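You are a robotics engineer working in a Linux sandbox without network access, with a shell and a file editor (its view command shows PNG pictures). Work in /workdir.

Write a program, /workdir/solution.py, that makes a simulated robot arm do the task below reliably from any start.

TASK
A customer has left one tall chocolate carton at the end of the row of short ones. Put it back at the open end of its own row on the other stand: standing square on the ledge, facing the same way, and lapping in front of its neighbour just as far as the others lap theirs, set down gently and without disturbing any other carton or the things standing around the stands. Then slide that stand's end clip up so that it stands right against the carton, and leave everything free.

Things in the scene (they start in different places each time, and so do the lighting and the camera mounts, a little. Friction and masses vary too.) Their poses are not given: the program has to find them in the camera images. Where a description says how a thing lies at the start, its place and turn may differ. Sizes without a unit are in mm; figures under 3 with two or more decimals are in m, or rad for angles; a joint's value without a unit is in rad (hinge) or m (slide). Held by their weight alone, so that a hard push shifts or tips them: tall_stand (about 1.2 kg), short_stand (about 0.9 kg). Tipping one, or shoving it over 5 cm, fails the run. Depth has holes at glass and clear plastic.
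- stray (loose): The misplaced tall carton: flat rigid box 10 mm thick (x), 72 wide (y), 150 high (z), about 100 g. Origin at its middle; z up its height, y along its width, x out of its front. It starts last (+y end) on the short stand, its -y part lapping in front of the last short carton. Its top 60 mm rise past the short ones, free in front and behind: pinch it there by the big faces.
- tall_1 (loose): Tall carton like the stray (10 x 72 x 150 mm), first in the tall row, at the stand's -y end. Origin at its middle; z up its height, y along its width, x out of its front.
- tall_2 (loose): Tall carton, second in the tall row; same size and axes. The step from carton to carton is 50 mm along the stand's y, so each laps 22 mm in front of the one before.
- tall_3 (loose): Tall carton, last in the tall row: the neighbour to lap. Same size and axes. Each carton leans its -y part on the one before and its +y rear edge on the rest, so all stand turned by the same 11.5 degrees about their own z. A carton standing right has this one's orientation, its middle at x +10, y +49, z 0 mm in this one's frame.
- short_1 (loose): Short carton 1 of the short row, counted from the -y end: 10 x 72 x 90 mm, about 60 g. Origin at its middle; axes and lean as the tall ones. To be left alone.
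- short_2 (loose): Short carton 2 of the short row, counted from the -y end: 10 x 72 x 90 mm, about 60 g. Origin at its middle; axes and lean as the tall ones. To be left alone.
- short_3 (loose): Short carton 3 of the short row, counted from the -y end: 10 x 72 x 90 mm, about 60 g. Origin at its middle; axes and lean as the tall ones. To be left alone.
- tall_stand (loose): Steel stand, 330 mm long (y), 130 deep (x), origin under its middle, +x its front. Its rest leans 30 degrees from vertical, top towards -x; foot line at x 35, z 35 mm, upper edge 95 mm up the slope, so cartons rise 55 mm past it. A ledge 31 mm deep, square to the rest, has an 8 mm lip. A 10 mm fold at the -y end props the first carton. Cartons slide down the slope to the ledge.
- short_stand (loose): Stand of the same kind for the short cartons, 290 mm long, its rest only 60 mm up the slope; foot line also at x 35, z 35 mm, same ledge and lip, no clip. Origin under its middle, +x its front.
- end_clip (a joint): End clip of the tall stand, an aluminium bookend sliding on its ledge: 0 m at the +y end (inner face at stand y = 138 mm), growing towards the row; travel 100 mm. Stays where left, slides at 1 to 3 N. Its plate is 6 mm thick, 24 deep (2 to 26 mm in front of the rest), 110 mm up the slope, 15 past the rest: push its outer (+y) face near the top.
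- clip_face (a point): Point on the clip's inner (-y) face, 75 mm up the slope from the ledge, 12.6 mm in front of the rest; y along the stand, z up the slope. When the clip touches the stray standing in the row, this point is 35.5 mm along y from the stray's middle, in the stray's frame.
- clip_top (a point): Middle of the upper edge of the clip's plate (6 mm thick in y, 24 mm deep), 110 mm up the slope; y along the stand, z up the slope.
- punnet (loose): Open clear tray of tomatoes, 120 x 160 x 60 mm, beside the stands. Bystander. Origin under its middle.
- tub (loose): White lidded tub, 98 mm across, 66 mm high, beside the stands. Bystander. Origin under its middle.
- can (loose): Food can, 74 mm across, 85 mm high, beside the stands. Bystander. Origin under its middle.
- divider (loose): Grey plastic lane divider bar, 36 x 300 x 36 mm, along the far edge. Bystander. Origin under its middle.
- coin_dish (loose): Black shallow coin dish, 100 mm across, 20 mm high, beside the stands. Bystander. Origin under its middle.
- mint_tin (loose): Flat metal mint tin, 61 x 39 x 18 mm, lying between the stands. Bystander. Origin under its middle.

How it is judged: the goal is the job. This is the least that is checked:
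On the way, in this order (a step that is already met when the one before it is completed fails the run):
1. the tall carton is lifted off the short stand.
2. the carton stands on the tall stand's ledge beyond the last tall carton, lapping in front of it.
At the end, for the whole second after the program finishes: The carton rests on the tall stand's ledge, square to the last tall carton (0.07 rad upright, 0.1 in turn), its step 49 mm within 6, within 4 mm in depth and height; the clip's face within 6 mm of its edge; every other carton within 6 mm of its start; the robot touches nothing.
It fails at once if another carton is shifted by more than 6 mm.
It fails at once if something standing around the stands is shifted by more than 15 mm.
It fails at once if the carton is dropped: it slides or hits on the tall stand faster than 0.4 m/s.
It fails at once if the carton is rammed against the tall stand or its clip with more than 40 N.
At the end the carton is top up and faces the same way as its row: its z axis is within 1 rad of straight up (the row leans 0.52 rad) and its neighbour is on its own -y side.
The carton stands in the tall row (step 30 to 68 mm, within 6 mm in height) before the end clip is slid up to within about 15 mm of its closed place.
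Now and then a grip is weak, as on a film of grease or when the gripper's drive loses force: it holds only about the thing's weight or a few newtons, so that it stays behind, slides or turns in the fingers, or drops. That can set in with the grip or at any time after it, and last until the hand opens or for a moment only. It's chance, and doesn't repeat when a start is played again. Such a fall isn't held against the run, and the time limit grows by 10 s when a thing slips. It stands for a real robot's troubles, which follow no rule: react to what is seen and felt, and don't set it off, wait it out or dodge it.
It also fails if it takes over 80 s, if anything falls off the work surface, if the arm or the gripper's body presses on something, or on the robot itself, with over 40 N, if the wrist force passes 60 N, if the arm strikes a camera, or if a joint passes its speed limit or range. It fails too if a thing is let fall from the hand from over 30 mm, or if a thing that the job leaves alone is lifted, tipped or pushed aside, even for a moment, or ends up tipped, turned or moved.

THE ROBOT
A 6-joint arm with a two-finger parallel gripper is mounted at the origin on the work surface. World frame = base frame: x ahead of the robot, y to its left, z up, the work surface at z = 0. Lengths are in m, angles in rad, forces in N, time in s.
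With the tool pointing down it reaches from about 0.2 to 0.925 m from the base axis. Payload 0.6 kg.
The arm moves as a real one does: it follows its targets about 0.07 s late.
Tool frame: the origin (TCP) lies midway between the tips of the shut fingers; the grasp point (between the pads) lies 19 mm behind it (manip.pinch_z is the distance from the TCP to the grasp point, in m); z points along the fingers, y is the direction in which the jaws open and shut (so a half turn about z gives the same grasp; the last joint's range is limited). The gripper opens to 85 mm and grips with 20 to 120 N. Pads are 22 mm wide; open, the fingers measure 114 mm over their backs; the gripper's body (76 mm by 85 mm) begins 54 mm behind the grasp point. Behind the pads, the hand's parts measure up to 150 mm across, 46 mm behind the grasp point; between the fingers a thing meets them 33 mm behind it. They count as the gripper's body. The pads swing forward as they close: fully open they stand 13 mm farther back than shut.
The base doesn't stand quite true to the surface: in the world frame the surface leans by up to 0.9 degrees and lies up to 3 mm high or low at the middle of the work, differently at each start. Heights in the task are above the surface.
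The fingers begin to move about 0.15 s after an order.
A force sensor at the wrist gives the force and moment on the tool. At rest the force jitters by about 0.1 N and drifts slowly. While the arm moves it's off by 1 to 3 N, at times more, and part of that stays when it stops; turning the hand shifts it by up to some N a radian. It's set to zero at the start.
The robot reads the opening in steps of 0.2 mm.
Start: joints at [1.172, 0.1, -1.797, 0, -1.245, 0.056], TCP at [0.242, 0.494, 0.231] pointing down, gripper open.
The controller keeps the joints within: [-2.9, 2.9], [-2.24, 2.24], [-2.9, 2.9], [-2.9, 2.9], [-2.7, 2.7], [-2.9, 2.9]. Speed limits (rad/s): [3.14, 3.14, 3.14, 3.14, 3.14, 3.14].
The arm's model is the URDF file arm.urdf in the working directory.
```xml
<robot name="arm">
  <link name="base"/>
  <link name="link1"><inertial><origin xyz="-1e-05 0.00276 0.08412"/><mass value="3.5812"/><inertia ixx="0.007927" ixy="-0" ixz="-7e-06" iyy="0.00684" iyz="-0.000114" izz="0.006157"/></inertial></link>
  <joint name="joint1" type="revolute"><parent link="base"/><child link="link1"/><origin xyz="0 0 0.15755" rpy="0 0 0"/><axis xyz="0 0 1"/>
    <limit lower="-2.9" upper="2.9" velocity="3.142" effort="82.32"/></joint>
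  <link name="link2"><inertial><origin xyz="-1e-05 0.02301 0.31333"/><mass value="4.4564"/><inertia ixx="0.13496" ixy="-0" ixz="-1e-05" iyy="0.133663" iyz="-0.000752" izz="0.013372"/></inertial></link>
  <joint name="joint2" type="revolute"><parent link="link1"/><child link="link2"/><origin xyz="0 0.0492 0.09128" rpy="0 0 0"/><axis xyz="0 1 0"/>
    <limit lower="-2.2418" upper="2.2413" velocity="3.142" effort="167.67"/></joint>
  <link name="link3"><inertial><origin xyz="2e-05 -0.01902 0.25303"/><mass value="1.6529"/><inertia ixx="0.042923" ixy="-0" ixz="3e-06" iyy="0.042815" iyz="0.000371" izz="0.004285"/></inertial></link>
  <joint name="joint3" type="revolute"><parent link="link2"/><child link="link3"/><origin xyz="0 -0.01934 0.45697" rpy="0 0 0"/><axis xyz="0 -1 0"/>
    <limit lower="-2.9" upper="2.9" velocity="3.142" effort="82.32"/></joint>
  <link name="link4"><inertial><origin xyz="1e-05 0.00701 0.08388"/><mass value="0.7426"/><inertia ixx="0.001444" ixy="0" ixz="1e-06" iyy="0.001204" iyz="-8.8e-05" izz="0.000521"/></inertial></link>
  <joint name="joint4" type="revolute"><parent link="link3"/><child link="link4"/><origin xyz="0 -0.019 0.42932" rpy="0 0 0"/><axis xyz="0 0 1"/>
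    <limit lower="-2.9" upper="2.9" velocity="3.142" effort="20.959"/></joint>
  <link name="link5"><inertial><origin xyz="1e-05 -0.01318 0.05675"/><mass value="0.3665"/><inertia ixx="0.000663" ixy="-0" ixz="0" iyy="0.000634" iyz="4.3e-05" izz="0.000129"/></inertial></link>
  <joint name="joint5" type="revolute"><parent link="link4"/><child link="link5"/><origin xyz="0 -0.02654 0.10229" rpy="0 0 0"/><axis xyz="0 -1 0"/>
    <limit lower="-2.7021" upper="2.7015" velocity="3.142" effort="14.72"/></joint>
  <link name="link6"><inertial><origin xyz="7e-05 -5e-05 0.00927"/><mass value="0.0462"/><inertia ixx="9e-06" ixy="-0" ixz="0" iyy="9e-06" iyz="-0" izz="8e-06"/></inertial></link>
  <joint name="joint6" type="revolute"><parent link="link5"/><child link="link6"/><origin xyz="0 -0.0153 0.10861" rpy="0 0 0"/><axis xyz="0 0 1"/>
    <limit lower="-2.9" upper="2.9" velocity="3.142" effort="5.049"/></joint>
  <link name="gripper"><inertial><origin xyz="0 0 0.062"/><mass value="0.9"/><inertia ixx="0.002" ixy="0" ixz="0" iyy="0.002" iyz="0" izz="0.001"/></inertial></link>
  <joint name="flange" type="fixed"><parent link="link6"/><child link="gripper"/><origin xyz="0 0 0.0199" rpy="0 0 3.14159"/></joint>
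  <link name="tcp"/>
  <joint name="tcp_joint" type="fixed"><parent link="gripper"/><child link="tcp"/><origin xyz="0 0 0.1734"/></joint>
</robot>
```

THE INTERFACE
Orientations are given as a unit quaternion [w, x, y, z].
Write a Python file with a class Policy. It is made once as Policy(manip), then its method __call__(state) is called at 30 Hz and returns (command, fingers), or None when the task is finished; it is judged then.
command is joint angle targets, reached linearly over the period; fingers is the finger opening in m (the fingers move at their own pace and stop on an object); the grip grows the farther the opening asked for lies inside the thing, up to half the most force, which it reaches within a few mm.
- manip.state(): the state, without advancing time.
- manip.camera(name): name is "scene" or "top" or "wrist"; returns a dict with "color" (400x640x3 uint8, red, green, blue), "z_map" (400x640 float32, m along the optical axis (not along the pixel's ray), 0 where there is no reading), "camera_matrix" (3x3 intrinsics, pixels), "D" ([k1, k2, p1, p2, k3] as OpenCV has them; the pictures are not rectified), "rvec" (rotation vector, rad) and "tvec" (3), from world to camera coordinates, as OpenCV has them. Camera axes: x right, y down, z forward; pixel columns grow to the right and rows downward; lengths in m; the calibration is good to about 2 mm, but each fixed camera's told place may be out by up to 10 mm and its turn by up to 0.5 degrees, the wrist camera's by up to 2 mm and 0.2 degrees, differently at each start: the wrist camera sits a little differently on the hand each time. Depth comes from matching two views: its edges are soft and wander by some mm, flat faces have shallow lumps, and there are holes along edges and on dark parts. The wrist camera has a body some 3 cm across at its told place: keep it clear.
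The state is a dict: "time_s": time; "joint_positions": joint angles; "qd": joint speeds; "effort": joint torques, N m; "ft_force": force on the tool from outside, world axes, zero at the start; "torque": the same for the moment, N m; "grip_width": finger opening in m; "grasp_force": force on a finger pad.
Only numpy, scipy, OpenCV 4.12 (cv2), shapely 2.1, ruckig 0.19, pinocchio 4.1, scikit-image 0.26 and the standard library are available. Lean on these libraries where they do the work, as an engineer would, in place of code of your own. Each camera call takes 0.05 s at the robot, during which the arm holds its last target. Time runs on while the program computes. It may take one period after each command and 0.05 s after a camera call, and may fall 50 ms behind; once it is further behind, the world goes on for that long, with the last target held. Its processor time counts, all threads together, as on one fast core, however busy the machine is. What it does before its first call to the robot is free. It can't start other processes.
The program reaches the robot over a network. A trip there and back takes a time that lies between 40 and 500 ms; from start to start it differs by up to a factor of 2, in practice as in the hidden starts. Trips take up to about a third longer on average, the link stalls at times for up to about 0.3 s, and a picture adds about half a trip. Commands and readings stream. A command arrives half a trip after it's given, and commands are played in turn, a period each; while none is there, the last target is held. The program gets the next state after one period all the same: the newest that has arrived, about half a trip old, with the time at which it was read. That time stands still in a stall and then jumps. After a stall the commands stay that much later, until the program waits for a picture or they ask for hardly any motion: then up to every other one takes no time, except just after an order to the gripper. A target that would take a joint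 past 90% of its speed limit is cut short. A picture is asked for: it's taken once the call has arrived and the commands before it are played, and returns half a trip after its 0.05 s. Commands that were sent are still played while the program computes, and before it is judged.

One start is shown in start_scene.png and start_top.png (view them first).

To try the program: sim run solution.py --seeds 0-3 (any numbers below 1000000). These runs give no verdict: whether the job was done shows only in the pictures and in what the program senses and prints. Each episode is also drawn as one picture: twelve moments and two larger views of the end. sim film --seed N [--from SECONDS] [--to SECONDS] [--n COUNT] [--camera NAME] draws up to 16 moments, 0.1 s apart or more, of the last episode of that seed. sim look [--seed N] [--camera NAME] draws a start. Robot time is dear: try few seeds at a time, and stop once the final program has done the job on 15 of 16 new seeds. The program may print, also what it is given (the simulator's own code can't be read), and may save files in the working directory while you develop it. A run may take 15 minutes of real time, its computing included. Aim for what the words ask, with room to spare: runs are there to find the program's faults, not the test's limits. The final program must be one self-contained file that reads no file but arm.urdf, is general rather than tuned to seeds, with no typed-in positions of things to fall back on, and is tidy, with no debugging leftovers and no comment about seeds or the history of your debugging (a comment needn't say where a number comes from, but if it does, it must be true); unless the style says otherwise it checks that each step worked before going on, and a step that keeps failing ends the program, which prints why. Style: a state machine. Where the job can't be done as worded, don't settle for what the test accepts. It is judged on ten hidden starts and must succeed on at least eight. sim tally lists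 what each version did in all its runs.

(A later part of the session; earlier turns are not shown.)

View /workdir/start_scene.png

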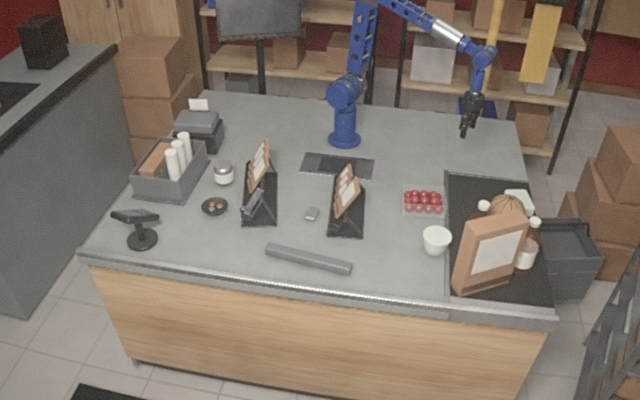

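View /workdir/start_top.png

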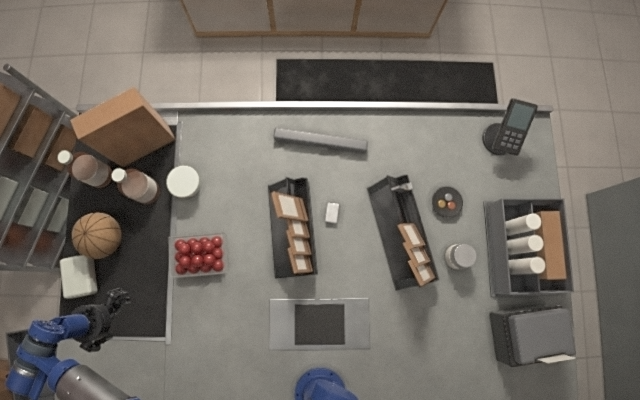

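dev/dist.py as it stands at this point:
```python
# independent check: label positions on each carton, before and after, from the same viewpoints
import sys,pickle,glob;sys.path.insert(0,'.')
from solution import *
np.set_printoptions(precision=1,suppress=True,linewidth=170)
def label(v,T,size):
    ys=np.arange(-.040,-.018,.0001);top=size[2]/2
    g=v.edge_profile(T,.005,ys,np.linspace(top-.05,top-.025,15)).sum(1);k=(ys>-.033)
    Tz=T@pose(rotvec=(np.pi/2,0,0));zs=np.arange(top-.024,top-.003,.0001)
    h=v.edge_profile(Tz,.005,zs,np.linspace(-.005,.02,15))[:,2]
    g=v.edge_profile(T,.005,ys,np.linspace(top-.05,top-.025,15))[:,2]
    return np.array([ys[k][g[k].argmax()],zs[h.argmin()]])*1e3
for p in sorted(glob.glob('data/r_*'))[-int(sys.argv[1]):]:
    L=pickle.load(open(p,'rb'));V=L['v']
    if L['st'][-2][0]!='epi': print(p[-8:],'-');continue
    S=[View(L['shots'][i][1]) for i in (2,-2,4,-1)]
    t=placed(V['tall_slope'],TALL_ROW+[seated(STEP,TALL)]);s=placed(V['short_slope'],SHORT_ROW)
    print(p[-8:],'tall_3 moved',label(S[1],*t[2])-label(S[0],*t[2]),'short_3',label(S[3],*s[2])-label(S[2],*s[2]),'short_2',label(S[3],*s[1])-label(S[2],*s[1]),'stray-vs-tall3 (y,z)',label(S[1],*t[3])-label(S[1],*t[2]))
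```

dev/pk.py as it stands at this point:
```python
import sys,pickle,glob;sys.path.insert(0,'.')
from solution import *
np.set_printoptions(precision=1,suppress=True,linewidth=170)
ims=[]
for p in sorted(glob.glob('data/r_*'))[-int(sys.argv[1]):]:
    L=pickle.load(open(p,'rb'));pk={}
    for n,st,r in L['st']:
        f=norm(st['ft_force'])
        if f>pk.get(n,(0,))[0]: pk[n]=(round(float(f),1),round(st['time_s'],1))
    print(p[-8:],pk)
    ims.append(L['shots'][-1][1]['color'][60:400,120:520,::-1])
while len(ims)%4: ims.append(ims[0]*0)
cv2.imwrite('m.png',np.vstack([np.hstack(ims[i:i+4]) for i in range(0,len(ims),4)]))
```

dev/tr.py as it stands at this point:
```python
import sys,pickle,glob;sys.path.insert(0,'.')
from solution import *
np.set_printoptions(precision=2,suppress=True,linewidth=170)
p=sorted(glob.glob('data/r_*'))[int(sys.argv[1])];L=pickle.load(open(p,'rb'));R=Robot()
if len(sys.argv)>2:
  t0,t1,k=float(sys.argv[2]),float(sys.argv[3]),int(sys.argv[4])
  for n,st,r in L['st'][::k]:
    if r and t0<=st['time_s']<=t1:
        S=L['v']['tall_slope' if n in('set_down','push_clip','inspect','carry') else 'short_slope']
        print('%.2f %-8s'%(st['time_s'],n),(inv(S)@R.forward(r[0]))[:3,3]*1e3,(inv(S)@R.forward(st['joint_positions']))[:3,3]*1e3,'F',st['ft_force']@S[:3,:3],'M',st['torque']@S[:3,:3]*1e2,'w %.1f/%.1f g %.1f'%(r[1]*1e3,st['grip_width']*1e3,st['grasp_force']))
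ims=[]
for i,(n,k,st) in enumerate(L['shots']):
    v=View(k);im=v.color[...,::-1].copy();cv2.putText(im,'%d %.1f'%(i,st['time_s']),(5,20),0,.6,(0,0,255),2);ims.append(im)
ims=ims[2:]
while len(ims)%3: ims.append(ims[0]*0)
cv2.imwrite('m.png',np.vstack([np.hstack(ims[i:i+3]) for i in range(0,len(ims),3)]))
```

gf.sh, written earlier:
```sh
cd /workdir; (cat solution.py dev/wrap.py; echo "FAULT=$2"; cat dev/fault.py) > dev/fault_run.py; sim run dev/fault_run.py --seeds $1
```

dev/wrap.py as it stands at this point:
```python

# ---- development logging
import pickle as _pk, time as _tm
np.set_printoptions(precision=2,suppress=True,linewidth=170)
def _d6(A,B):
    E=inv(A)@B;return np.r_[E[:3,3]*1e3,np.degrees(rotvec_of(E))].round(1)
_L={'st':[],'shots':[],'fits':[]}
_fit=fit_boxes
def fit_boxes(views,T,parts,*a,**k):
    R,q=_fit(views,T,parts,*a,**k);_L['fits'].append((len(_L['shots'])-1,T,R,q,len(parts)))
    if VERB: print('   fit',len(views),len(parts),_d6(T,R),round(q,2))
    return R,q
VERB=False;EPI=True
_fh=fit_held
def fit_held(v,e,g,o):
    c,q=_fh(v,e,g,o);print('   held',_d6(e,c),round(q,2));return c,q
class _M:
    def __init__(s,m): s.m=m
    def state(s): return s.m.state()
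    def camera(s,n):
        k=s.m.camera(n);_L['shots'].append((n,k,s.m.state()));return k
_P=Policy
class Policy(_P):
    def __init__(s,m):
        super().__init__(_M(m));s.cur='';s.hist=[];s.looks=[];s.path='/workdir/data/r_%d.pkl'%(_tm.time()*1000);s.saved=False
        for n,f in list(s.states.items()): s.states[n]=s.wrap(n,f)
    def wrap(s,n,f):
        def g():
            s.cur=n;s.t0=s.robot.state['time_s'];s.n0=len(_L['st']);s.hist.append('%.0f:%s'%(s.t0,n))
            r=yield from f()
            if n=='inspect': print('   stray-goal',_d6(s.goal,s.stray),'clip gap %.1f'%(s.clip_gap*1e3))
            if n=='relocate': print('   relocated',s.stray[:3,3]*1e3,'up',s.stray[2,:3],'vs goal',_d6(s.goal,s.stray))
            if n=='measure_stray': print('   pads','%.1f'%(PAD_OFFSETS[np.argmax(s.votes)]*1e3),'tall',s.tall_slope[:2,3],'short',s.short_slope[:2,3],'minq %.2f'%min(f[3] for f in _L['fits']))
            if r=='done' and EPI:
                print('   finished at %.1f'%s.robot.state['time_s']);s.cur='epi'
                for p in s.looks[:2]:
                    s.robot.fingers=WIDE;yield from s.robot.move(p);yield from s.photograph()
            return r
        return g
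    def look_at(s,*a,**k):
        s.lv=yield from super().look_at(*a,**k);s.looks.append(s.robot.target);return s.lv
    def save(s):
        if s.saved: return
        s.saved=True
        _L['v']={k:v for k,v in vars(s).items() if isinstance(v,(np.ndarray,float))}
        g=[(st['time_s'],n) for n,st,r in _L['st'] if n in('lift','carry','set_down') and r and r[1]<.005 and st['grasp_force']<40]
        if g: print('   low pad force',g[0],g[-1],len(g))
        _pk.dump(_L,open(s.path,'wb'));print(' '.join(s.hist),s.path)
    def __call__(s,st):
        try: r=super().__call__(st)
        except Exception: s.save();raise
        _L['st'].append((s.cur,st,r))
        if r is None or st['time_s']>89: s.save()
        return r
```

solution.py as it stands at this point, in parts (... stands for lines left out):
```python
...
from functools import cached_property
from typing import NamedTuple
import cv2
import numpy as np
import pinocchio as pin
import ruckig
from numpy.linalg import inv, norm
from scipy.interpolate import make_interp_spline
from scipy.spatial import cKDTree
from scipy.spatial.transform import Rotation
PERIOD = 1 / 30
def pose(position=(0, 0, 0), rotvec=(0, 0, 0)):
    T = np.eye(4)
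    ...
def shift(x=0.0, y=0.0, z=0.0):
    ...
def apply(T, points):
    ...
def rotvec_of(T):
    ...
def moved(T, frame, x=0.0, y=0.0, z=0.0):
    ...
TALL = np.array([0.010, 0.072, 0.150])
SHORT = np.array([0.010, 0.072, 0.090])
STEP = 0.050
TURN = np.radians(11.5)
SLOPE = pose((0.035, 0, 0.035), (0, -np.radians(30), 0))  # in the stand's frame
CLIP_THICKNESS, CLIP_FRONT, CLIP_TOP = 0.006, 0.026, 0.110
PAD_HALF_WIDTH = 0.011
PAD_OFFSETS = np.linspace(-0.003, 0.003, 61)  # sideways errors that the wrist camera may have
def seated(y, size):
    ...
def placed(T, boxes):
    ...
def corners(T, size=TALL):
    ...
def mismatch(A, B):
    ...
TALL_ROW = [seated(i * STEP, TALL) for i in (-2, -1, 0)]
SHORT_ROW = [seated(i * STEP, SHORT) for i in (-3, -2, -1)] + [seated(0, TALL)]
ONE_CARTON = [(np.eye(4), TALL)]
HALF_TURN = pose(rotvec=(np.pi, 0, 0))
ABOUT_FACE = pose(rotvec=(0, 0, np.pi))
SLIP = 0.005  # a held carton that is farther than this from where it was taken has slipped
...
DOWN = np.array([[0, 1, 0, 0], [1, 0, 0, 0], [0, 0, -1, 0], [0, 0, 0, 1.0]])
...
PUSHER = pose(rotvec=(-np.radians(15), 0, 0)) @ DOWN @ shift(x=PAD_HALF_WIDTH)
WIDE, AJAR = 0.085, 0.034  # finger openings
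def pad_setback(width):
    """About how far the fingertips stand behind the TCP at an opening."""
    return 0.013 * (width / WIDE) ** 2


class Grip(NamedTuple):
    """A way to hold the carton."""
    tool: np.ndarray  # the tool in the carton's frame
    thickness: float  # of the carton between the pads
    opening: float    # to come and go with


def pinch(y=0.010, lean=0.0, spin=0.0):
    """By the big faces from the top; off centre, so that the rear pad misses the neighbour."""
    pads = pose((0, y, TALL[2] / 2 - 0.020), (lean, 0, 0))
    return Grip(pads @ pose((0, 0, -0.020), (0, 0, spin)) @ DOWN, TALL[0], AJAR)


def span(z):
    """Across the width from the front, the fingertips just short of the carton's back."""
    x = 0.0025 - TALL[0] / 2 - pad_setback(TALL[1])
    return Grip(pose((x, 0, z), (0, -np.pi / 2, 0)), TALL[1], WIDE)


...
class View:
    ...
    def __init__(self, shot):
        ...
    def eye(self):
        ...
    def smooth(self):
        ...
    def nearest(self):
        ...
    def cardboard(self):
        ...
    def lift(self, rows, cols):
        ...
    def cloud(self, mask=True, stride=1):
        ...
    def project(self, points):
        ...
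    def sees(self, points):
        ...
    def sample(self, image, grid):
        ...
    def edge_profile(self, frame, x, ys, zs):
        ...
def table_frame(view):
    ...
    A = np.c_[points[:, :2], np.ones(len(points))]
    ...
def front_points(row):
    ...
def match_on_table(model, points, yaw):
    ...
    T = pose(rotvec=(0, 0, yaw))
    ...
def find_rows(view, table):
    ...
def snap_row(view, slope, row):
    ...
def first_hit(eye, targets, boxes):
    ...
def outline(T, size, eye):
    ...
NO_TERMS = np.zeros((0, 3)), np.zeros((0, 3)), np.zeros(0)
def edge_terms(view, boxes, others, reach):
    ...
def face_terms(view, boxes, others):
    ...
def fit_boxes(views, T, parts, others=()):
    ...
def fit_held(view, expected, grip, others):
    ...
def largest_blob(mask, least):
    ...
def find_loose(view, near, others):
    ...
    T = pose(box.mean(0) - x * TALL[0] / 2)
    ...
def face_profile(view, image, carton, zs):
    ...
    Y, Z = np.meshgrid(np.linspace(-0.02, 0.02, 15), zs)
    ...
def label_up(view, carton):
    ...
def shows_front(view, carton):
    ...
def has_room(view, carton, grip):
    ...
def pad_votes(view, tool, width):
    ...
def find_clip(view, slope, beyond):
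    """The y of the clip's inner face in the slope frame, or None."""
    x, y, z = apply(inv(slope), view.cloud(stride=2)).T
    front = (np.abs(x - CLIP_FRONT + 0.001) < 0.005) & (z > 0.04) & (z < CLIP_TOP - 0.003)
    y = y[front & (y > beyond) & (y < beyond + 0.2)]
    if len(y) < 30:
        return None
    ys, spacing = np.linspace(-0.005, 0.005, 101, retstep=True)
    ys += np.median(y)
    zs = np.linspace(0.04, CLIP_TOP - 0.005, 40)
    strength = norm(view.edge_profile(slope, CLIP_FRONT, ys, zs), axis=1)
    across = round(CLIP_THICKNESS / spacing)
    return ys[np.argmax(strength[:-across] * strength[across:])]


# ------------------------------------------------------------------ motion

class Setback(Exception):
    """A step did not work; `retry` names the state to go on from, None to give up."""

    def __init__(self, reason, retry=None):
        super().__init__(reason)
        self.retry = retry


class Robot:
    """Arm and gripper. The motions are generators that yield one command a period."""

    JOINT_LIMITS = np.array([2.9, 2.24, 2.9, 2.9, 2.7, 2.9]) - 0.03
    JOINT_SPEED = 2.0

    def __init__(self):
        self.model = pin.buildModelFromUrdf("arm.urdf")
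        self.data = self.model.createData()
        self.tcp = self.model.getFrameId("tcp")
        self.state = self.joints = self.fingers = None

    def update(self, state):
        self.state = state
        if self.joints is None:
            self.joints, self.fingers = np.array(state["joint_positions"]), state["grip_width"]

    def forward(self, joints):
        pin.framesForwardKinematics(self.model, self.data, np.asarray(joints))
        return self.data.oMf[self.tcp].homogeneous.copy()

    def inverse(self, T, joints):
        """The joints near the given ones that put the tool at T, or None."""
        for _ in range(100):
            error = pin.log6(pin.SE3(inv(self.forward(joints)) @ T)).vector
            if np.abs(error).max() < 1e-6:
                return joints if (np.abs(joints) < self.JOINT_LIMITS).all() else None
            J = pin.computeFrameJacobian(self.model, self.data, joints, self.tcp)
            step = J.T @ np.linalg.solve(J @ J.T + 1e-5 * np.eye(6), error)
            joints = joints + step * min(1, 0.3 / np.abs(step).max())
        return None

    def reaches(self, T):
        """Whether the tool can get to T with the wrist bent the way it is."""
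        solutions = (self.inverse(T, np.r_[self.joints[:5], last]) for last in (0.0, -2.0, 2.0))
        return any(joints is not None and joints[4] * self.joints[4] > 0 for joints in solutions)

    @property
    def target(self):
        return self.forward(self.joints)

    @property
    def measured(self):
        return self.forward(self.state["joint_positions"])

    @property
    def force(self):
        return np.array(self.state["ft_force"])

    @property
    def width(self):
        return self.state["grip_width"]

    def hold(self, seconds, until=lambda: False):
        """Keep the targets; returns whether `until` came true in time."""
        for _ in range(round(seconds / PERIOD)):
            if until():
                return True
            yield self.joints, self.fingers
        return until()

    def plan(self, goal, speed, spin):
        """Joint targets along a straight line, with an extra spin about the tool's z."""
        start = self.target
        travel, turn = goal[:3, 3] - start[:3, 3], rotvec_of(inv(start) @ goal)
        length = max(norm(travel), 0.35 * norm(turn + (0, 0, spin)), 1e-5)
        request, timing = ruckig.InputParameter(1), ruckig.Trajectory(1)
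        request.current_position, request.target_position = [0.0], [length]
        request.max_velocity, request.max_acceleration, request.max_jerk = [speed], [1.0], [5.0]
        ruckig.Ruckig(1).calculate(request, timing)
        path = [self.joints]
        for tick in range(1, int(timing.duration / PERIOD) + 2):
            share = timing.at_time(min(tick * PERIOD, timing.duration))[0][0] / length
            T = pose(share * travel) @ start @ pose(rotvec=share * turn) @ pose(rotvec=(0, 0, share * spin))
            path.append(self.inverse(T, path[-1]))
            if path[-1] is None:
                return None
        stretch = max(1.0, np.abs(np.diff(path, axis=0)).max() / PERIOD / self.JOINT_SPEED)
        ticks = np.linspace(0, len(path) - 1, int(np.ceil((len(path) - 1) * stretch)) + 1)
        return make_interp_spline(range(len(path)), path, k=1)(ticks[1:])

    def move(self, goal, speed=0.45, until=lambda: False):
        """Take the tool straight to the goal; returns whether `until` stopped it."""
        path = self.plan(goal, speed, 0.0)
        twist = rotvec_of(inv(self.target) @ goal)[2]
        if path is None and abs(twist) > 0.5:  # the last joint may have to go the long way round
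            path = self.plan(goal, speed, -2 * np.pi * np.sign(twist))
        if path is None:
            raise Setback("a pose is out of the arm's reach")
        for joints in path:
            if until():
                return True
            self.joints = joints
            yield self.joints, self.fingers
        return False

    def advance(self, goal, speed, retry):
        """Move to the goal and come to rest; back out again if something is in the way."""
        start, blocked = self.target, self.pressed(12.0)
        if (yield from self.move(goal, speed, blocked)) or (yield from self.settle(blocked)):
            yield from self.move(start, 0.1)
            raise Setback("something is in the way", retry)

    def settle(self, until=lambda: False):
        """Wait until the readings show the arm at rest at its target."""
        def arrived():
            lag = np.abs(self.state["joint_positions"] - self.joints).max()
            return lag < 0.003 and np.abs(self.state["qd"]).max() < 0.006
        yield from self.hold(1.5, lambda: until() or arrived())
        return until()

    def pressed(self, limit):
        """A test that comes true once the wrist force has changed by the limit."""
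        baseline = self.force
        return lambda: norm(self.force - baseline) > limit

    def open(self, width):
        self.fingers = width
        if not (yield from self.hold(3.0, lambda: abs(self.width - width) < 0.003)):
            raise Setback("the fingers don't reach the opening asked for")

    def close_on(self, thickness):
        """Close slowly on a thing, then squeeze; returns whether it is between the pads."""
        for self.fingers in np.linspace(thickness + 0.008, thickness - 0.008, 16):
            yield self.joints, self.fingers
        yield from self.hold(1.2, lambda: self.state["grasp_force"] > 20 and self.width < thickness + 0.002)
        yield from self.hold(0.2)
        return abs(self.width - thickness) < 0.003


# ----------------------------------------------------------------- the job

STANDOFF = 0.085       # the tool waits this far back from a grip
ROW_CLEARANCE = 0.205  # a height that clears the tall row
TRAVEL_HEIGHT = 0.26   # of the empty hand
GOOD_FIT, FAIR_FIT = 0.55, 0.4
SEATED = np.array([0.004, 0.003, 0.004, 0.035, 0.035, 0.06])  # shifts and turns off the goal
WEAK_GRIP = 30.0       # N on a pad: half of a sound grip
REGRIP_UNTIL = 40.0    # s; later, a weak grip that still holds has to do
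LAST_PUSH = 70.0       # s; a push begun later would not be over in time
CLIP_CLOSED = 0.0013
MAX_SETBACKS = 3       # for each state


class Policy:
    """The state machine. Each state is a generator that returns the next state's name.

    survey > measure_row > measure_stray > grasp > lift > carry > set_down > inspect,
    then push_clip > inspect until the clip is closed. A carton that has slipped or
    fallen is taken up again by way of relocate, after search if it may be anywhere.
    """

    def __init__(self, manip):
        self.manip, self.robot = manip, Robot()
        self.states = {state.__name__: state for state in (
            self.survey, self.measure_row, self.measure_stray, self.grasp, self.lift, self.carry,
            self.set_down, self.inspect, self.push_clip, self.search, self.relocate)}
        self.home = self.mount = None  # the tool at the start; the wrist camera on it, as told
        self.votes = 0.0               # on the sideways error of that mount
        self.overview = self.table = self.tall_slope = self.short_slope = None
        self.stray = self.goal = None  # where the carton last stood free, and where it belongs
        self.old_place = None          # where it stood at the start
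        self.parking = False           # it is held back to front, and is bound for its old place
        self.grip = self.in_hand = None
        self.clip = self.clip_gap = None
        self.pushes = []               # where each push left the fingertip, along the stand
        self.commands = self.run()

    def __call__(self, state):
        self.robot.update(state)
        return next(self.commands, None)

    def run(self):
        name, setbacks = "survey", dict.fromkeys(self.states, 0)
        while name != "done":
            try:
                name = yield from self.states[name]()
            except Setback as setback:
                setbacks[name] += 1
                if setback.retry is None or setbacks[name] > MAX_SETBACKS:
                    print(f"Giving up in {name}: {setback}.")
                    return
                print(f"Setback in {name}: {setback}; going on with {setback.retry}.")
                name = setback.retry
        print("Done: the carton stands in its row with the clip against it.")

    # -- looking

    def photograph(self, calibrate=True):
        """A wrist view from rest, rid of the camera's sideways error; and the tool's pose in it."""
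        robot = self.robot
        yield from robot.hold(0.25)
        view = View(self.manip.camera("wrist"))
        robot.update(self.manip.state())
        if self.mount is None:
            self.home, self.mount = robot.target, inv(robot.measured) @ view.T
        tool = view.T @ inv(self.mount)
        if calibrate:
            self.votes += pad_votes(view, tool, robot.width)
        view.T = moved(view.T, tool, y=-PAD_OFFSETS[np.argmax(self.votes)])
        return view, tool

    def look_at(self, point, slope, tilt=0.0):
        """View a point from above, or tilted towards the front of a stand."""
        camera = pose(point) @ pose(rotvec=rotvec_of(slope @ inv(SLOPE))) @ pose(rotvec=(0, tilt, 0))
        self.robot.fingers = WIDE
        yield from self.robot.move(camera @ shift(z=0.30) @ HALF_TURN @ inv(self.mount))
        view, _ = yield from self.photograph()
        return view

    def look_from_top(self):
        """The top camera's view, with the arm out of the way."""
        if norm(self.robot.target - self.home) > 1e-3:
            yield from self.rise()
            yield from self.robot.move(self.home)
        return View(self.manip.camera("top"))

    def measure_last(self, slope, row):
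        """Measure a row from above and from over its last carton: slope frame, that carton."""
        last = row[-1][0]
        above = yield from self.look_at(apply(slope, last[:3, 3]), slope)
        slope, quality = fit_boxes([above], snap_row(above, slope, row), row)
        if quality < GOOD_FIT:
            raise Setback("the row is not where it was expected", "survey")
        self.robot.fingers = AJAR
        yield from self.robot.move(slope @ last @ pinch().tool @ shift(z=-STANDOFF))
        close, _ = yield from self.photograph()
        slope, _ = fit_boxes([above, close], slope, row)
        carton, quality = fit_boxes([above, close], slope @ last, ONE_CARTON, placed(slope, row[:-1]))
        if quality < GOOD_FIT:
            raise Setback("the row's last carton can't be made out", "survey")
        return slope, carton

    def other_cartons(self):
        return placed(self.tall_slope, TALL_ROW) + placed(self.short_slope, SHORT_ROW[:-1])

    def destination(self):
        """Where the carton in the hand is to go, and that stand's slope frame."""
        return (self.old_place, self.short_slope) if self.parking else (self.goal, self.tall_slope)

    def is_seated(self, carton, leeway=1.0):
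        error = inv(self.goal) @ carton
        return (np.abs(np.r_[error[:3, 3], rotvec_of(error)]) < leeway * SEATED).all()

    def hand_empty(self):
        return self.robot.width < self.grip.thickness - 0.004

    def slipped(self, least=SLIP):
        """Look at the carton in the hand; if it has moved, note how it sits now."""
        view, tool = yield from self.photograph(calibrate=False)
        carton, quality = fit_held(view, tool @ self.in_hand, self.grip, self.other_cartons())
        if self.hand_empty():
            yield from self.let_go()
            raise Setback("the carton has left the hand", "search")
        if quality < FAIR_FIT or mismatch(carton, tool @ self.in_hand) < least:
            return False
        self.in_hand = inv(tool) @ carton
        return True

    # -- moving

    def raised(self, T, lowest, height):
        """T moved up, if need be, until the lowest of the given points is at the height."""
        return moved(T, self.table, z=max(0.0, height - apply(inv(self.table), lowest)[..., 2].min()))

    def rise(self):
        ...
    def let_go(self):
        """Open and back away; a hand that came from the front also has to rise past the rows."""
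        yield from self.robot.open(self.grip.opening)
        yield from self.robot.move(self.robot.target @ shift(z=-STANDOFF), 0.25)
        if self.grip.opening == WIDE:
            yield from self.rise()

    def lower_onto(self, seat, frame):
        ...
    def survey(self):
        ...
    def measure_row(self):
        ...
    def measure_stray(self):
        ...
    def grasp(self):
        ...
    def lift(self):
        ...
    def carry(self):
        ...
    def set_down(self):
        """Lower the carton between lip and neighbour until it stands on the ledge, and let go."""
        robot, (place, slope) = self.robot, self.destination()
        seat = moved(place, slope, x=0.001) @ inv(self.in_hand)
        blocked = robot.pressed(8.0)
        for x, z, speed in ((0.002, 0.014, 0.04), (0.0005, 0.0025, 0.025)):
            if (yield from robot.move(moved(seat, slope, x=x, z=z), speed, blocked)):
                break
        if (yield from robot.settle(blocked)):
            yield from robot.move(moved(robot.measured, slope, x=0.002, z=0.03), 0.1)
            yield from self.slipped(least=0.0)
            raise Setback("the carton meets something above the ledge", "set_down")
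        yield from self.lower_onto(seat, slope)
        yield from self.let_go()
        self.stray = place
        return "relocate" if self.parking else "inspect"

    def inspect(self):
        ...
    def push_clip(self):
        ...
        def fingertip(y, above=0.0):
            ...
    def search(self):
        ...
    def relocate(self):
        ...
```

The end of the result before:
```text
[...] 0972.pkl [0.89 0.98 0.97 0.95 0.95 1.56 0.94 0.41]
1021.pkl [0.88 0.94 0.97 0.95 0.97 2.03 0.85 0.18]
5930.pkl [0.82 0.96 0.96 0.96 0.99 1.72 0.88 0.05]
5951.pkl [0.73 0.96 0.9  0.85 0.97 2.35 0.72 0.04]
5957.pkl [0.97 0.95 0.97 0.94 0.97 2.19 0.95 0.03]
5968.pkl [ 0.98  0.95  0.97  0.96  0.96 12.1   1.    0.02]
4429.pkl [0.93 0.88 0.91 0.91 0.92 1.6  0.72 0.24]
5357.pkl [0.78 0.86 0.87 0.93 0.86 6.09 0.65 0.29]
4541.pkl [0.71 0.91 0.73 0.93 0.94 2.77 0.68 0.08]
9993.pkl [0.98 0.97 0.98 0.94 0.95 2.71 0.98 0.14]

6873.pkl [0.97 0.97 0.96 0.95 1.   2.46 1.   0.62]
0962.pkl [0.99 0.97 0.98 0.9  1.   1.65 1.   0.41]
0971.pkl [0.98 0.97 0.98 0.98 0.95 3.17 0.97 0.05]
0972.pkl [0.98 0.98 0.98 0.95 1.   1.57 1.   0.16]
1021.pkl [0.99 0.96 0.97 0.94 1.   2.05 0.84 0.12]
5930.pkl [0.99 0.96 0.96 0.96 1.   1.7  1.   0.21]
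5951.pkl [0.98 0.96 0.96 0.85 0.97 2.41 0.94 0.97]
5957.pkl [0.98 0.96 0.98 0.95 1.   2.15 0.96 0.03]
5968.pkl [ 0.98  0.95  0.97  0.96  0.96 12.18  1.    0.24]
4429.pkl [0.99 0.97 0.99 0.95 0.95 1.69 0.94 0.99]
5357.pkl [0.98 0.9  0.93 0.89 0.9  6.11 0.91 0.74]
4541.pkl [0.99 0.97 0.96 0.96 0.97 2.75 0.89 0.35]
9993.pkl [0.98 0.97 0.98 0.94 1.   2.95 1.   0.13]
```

```bash
cd /workdir; sed -i 's/EPI=True/EPI=s_EPI/; s/^VERB=False;/s_EPI=True;VERB=False;/' dev/wrap.py; sh dev/gf.sh 4 "('carry',42,56,0.014)"; python3 dev/dist.py 1; python3 dev/pk.py 1; python3 dev/tr.py -1
```

View /workdir/m.png

```text
seed 4: ran (65.95 s, 0.72 s of it while the program computed)
  peaks (forces smoothed over 0.04 s; joint_speed as a share of its limit): {'wrist_N': 8.28, 'joint_speed': 0.59}
  printed:
       pads 0.5 tall [0.47 0.21] short [ 0.5  -0.33] minq 0.97
       held [-0.2  1.3 -0.5  0.1  0.  -0. ] 1.0
    Setback in carry: the carton has left the hand; going on with search.
       relocated [ 445.07 -104.66    9.06] up [ 1.   -0.01  0.  ] vs goal [ 229.9 -103.2 -256.3   32.6  -60.6   13. ]
       held [-2.2 -0.1 -1.4  0.  -0.1  0.1] 0.83
       held [-1.7 -0.4 -1.3 -0.2 -0.6  0.2] 0.92
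       stray-goal [-1.3  1.4  0.7 -0.2  0.5  0.9] clip gap 50.9
       stray-goal [-1.2  1.2  0.6 -0.1  0.4  0.7] clip gap 4.4
       stray-goal [-1.1  1.3  0.6 -0.1  0.5  0.7] clip gap 0.5
       finished at 60.3
    Done: the carton stands in its row with the clip against it.
       low pad force (15.6417, 'carry') (16.875, 'carry') 39
    0:survey 1:measure_row 5:measure_stray 10:grasp 13:lift 15:carry 18:search 20:relocate 27:grasp 30:lift 31:carry 36:set_down 41:inspect 44:push_clip 51:inspect 53:push_clip 58:inspect /workdir/data/r_1799215360123.pkl
seed 4 drawn, picture: /workdir/pics/film_25_4.png
1 run
0123.pkl tall_3 moved [0.1 0.1] short_3 [0.1 0.1] short_2 [ 0.  -0.2] stray-vs-tall3 (y,z) [ 1.2 -0.1]
0123.pkl {'survey': (0.1, 0.1), 'measure_row': (3.7, 4.6), 'measure_stray': (4.9, 6.7), 'grasp': (14.2, 29.6), 'lift': (5.5, 29.9), 'carry': (5.8, 17.3), 'search': (4.1, 19.3), 'relocate': (4.6, 22.4), 'set_down': (4.3, 38.7), 'inspect': (3.7, 59.4), 'push_clip': (3.7, 54.2), 'epi': (4.0, 62.7)}
```

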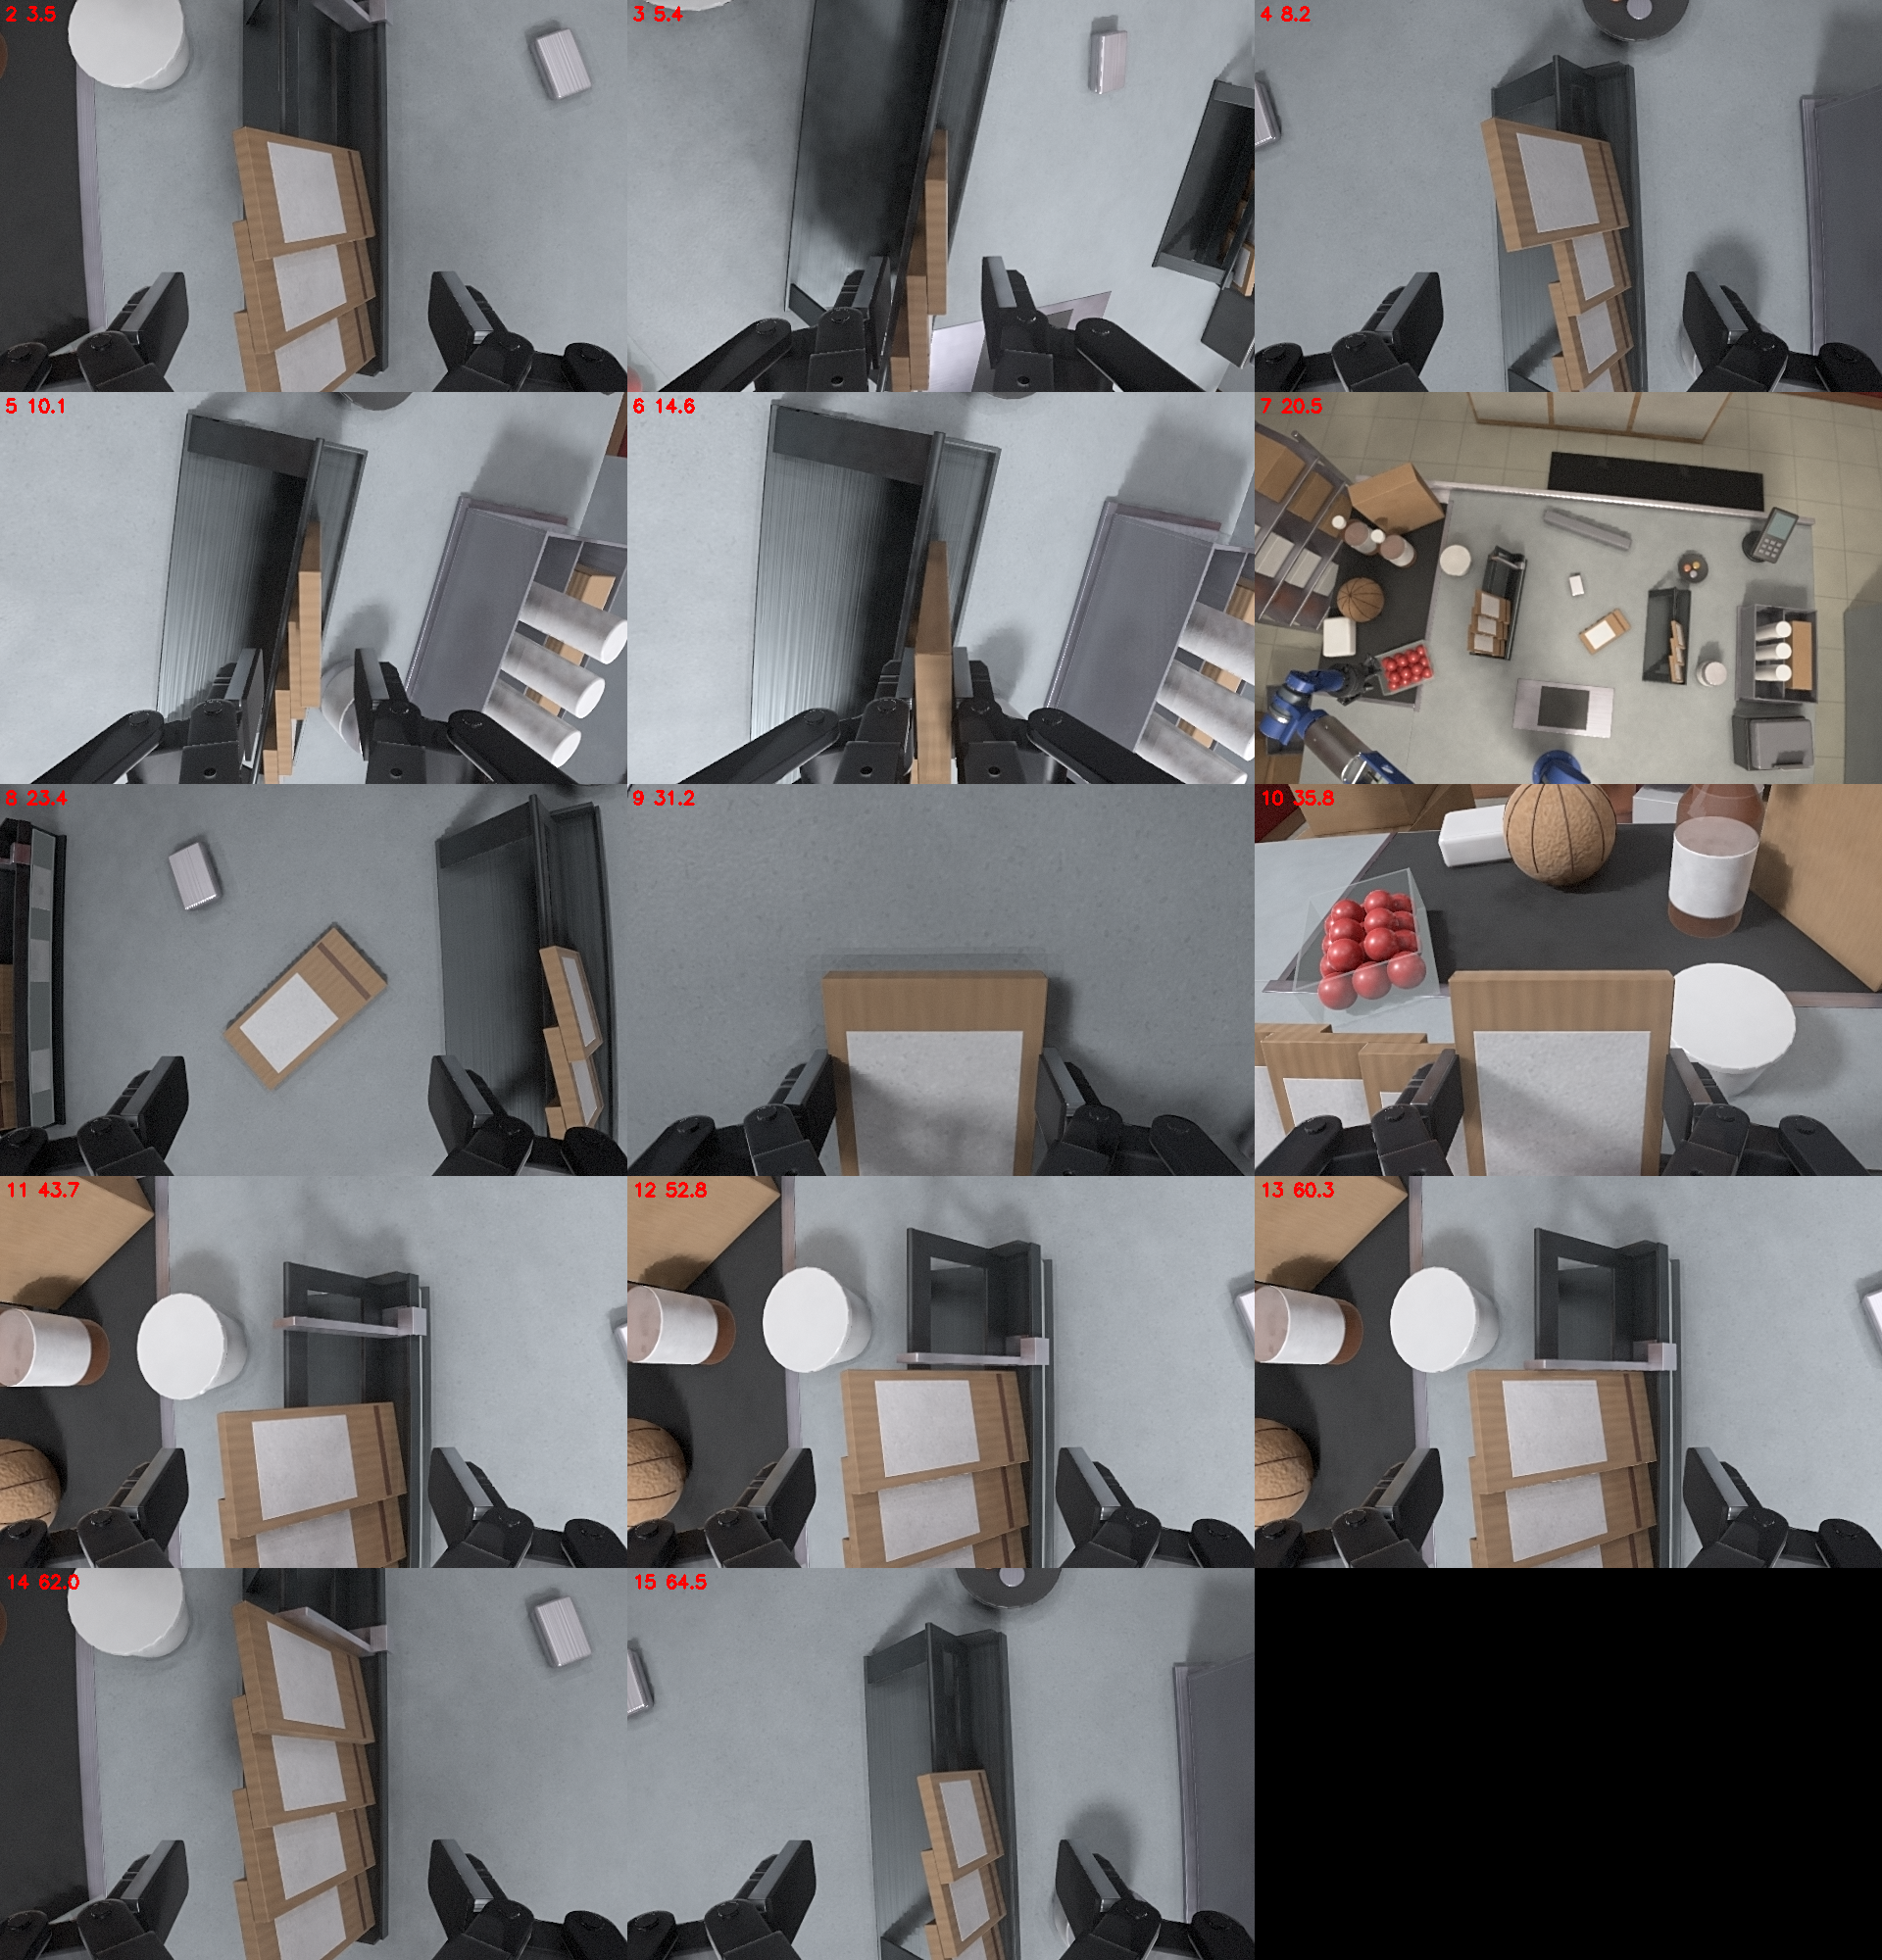

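```bash
cd /workdir; python3 - <<'E'
s=open('solution.py').read()
def rep(a,b):
    global s
    assert s.count(a)==1,a
    s=s.replace(a,b)
a=s.index("    def slipped(");b=s.index("    # -- moving")
s=s[:a]+'''    def slipped(self, remeasure=False):
        """Whether the carton has moved in the hand; if so, or if asked to, note how it sits now.

        A pinched carton shows the camera only its edge, so that small differences mean little.
        """
        view, tool = yield from self.photograph(calibrate=False)
        carton, quality = fit_held(view, tool @ self.in_hand, self.grip, self.other_cartons())
        if self.hand_empty():
            yield from self.let_go()
            raise Setback("the carton has left the hand", "search")
        if quality < FAIR_FIT:
            return False
        slipped = mismatch(carton, tool @ self.in_hand) > SLIP
        if slipped or remeasure or self.grip.from_front:
            self.in_hand = inv(tool) @ carton
        return slipped

'''+s[b:]
rep("self.slipped(least=0.0)","self.slipped(remeasure=True)")
rep("if self.grip.opening == WIDE:","if self.grip.from_front:")
rep("    opening: float    # to come and go with\n","    opening: float    # to come and go with\n    from_front: bool\n")
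rep("TALL[0], AJAR)","TALL[0], AJAR, False)")
rep("TALL[1], WIDE)","TALL[1], WIDE, True)")
open('solution.py','w').write(s)
E
sh dev/gf.sh 16 "('carry',38,52,0.014)"; python3 dev/dist.py 1; python3 dev/pk.py 1; python3 dev/tr.py -1
```

View /workdir/m.png

```text
seed 16: ran (99.16 s, 1.32 s of it while the program computed)
  peaks (forces smoothed over 0.04 s; joint_speed as a share of its limit): {'wrist_N': 9.47, 'joint_speed': 0.6}
  printed:
       pads 0.2 tall [ 0.39 -0.24] short [0.47 0.24] minq 0.95
       held [-0.2  1.3  1.6  0.2 -0.1 -0.6] 0.96
    Setback in carry: the carton has left the hand; going on with search.
       relocated [425.69  55.76   8.19] up [1.   0.01 0.01] vs goal [-274.4   54.9   41.1  142.3  -20.7   82.3]
       held [-16.    3.2  -2.5  -1.9  -0.4   0.2] 0.97
    Setback in lift: the carton has left the hand; going on with search.
       relocated [419.41  56.72   8.27] up [1.   0.   0.01] vs goal [-276.7   48.9   41.7  140.8  -22.3   81.3]
       held [-3.1 -0.3 -2.8 -0.3  0.6 -0.1] 0.83
       held [ 0.3  0.1  0.   0.1 -0.4  0. ] 0.62
       relocated [466.57 270.74 108.85] up [-0.5   0.11  0.86] vs goal [-396.9  129.7  234.5    2.7    8.3 -168.9]
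       held [-0.1 -3.7  1.5 -0.6 -0.   0.3] 0.87
       held [ 0.   0.8 -0.5  3.5 -0.2 -0.1] 0.95
    The carton has slipped in the fingers; allowing for it.
       stray-goal [-0.9 -1.9  0.5 -0.2  0.1  1.2] clip gap 48.0
       low pad force (16.425, 'carry') (74.0917, 'carry') 100
    0:survey 1:measure_row 6:measure_stray 10:grasp 13:lift 15:carry 18:search 20:relocate 26:grasp 29:lift 33:search 36:relocate 42:grasp 45:lift 47:carry 54:set_down 60:relocate 67:grasp 70:lift 72:carry 78:set_down 82:inspect 84:push_clip /workdir/data/r_1799215452871.pkl
       stray-goal [-1.1 -2.8  0.5 -0.2  0.1  1. ] clip gap -0.2
       finished at 93.6
    Done: the carton stands in its row with the clip against it.
seed 16 drawn, picture: /workdir/pics/film_26_16.png
1 run
2871.pkl -
2871.pkl {'survey': (0.1, 0.1), 'measure_row': (5.5, 3.2), 'measure_stray': (4.6, 7.5), 'grasp': (15.7, 45.2), 'lift': (8.2, 45.4), 'carry': (5.9, 17.2), 'search': (5.2, 34.8), 'relocate': (7.0, 37.9), 'set_down': (7.8, 81.0), 'inspect': (3.8, 82.4), 'push_clip': (3.4, 85.2)}
```

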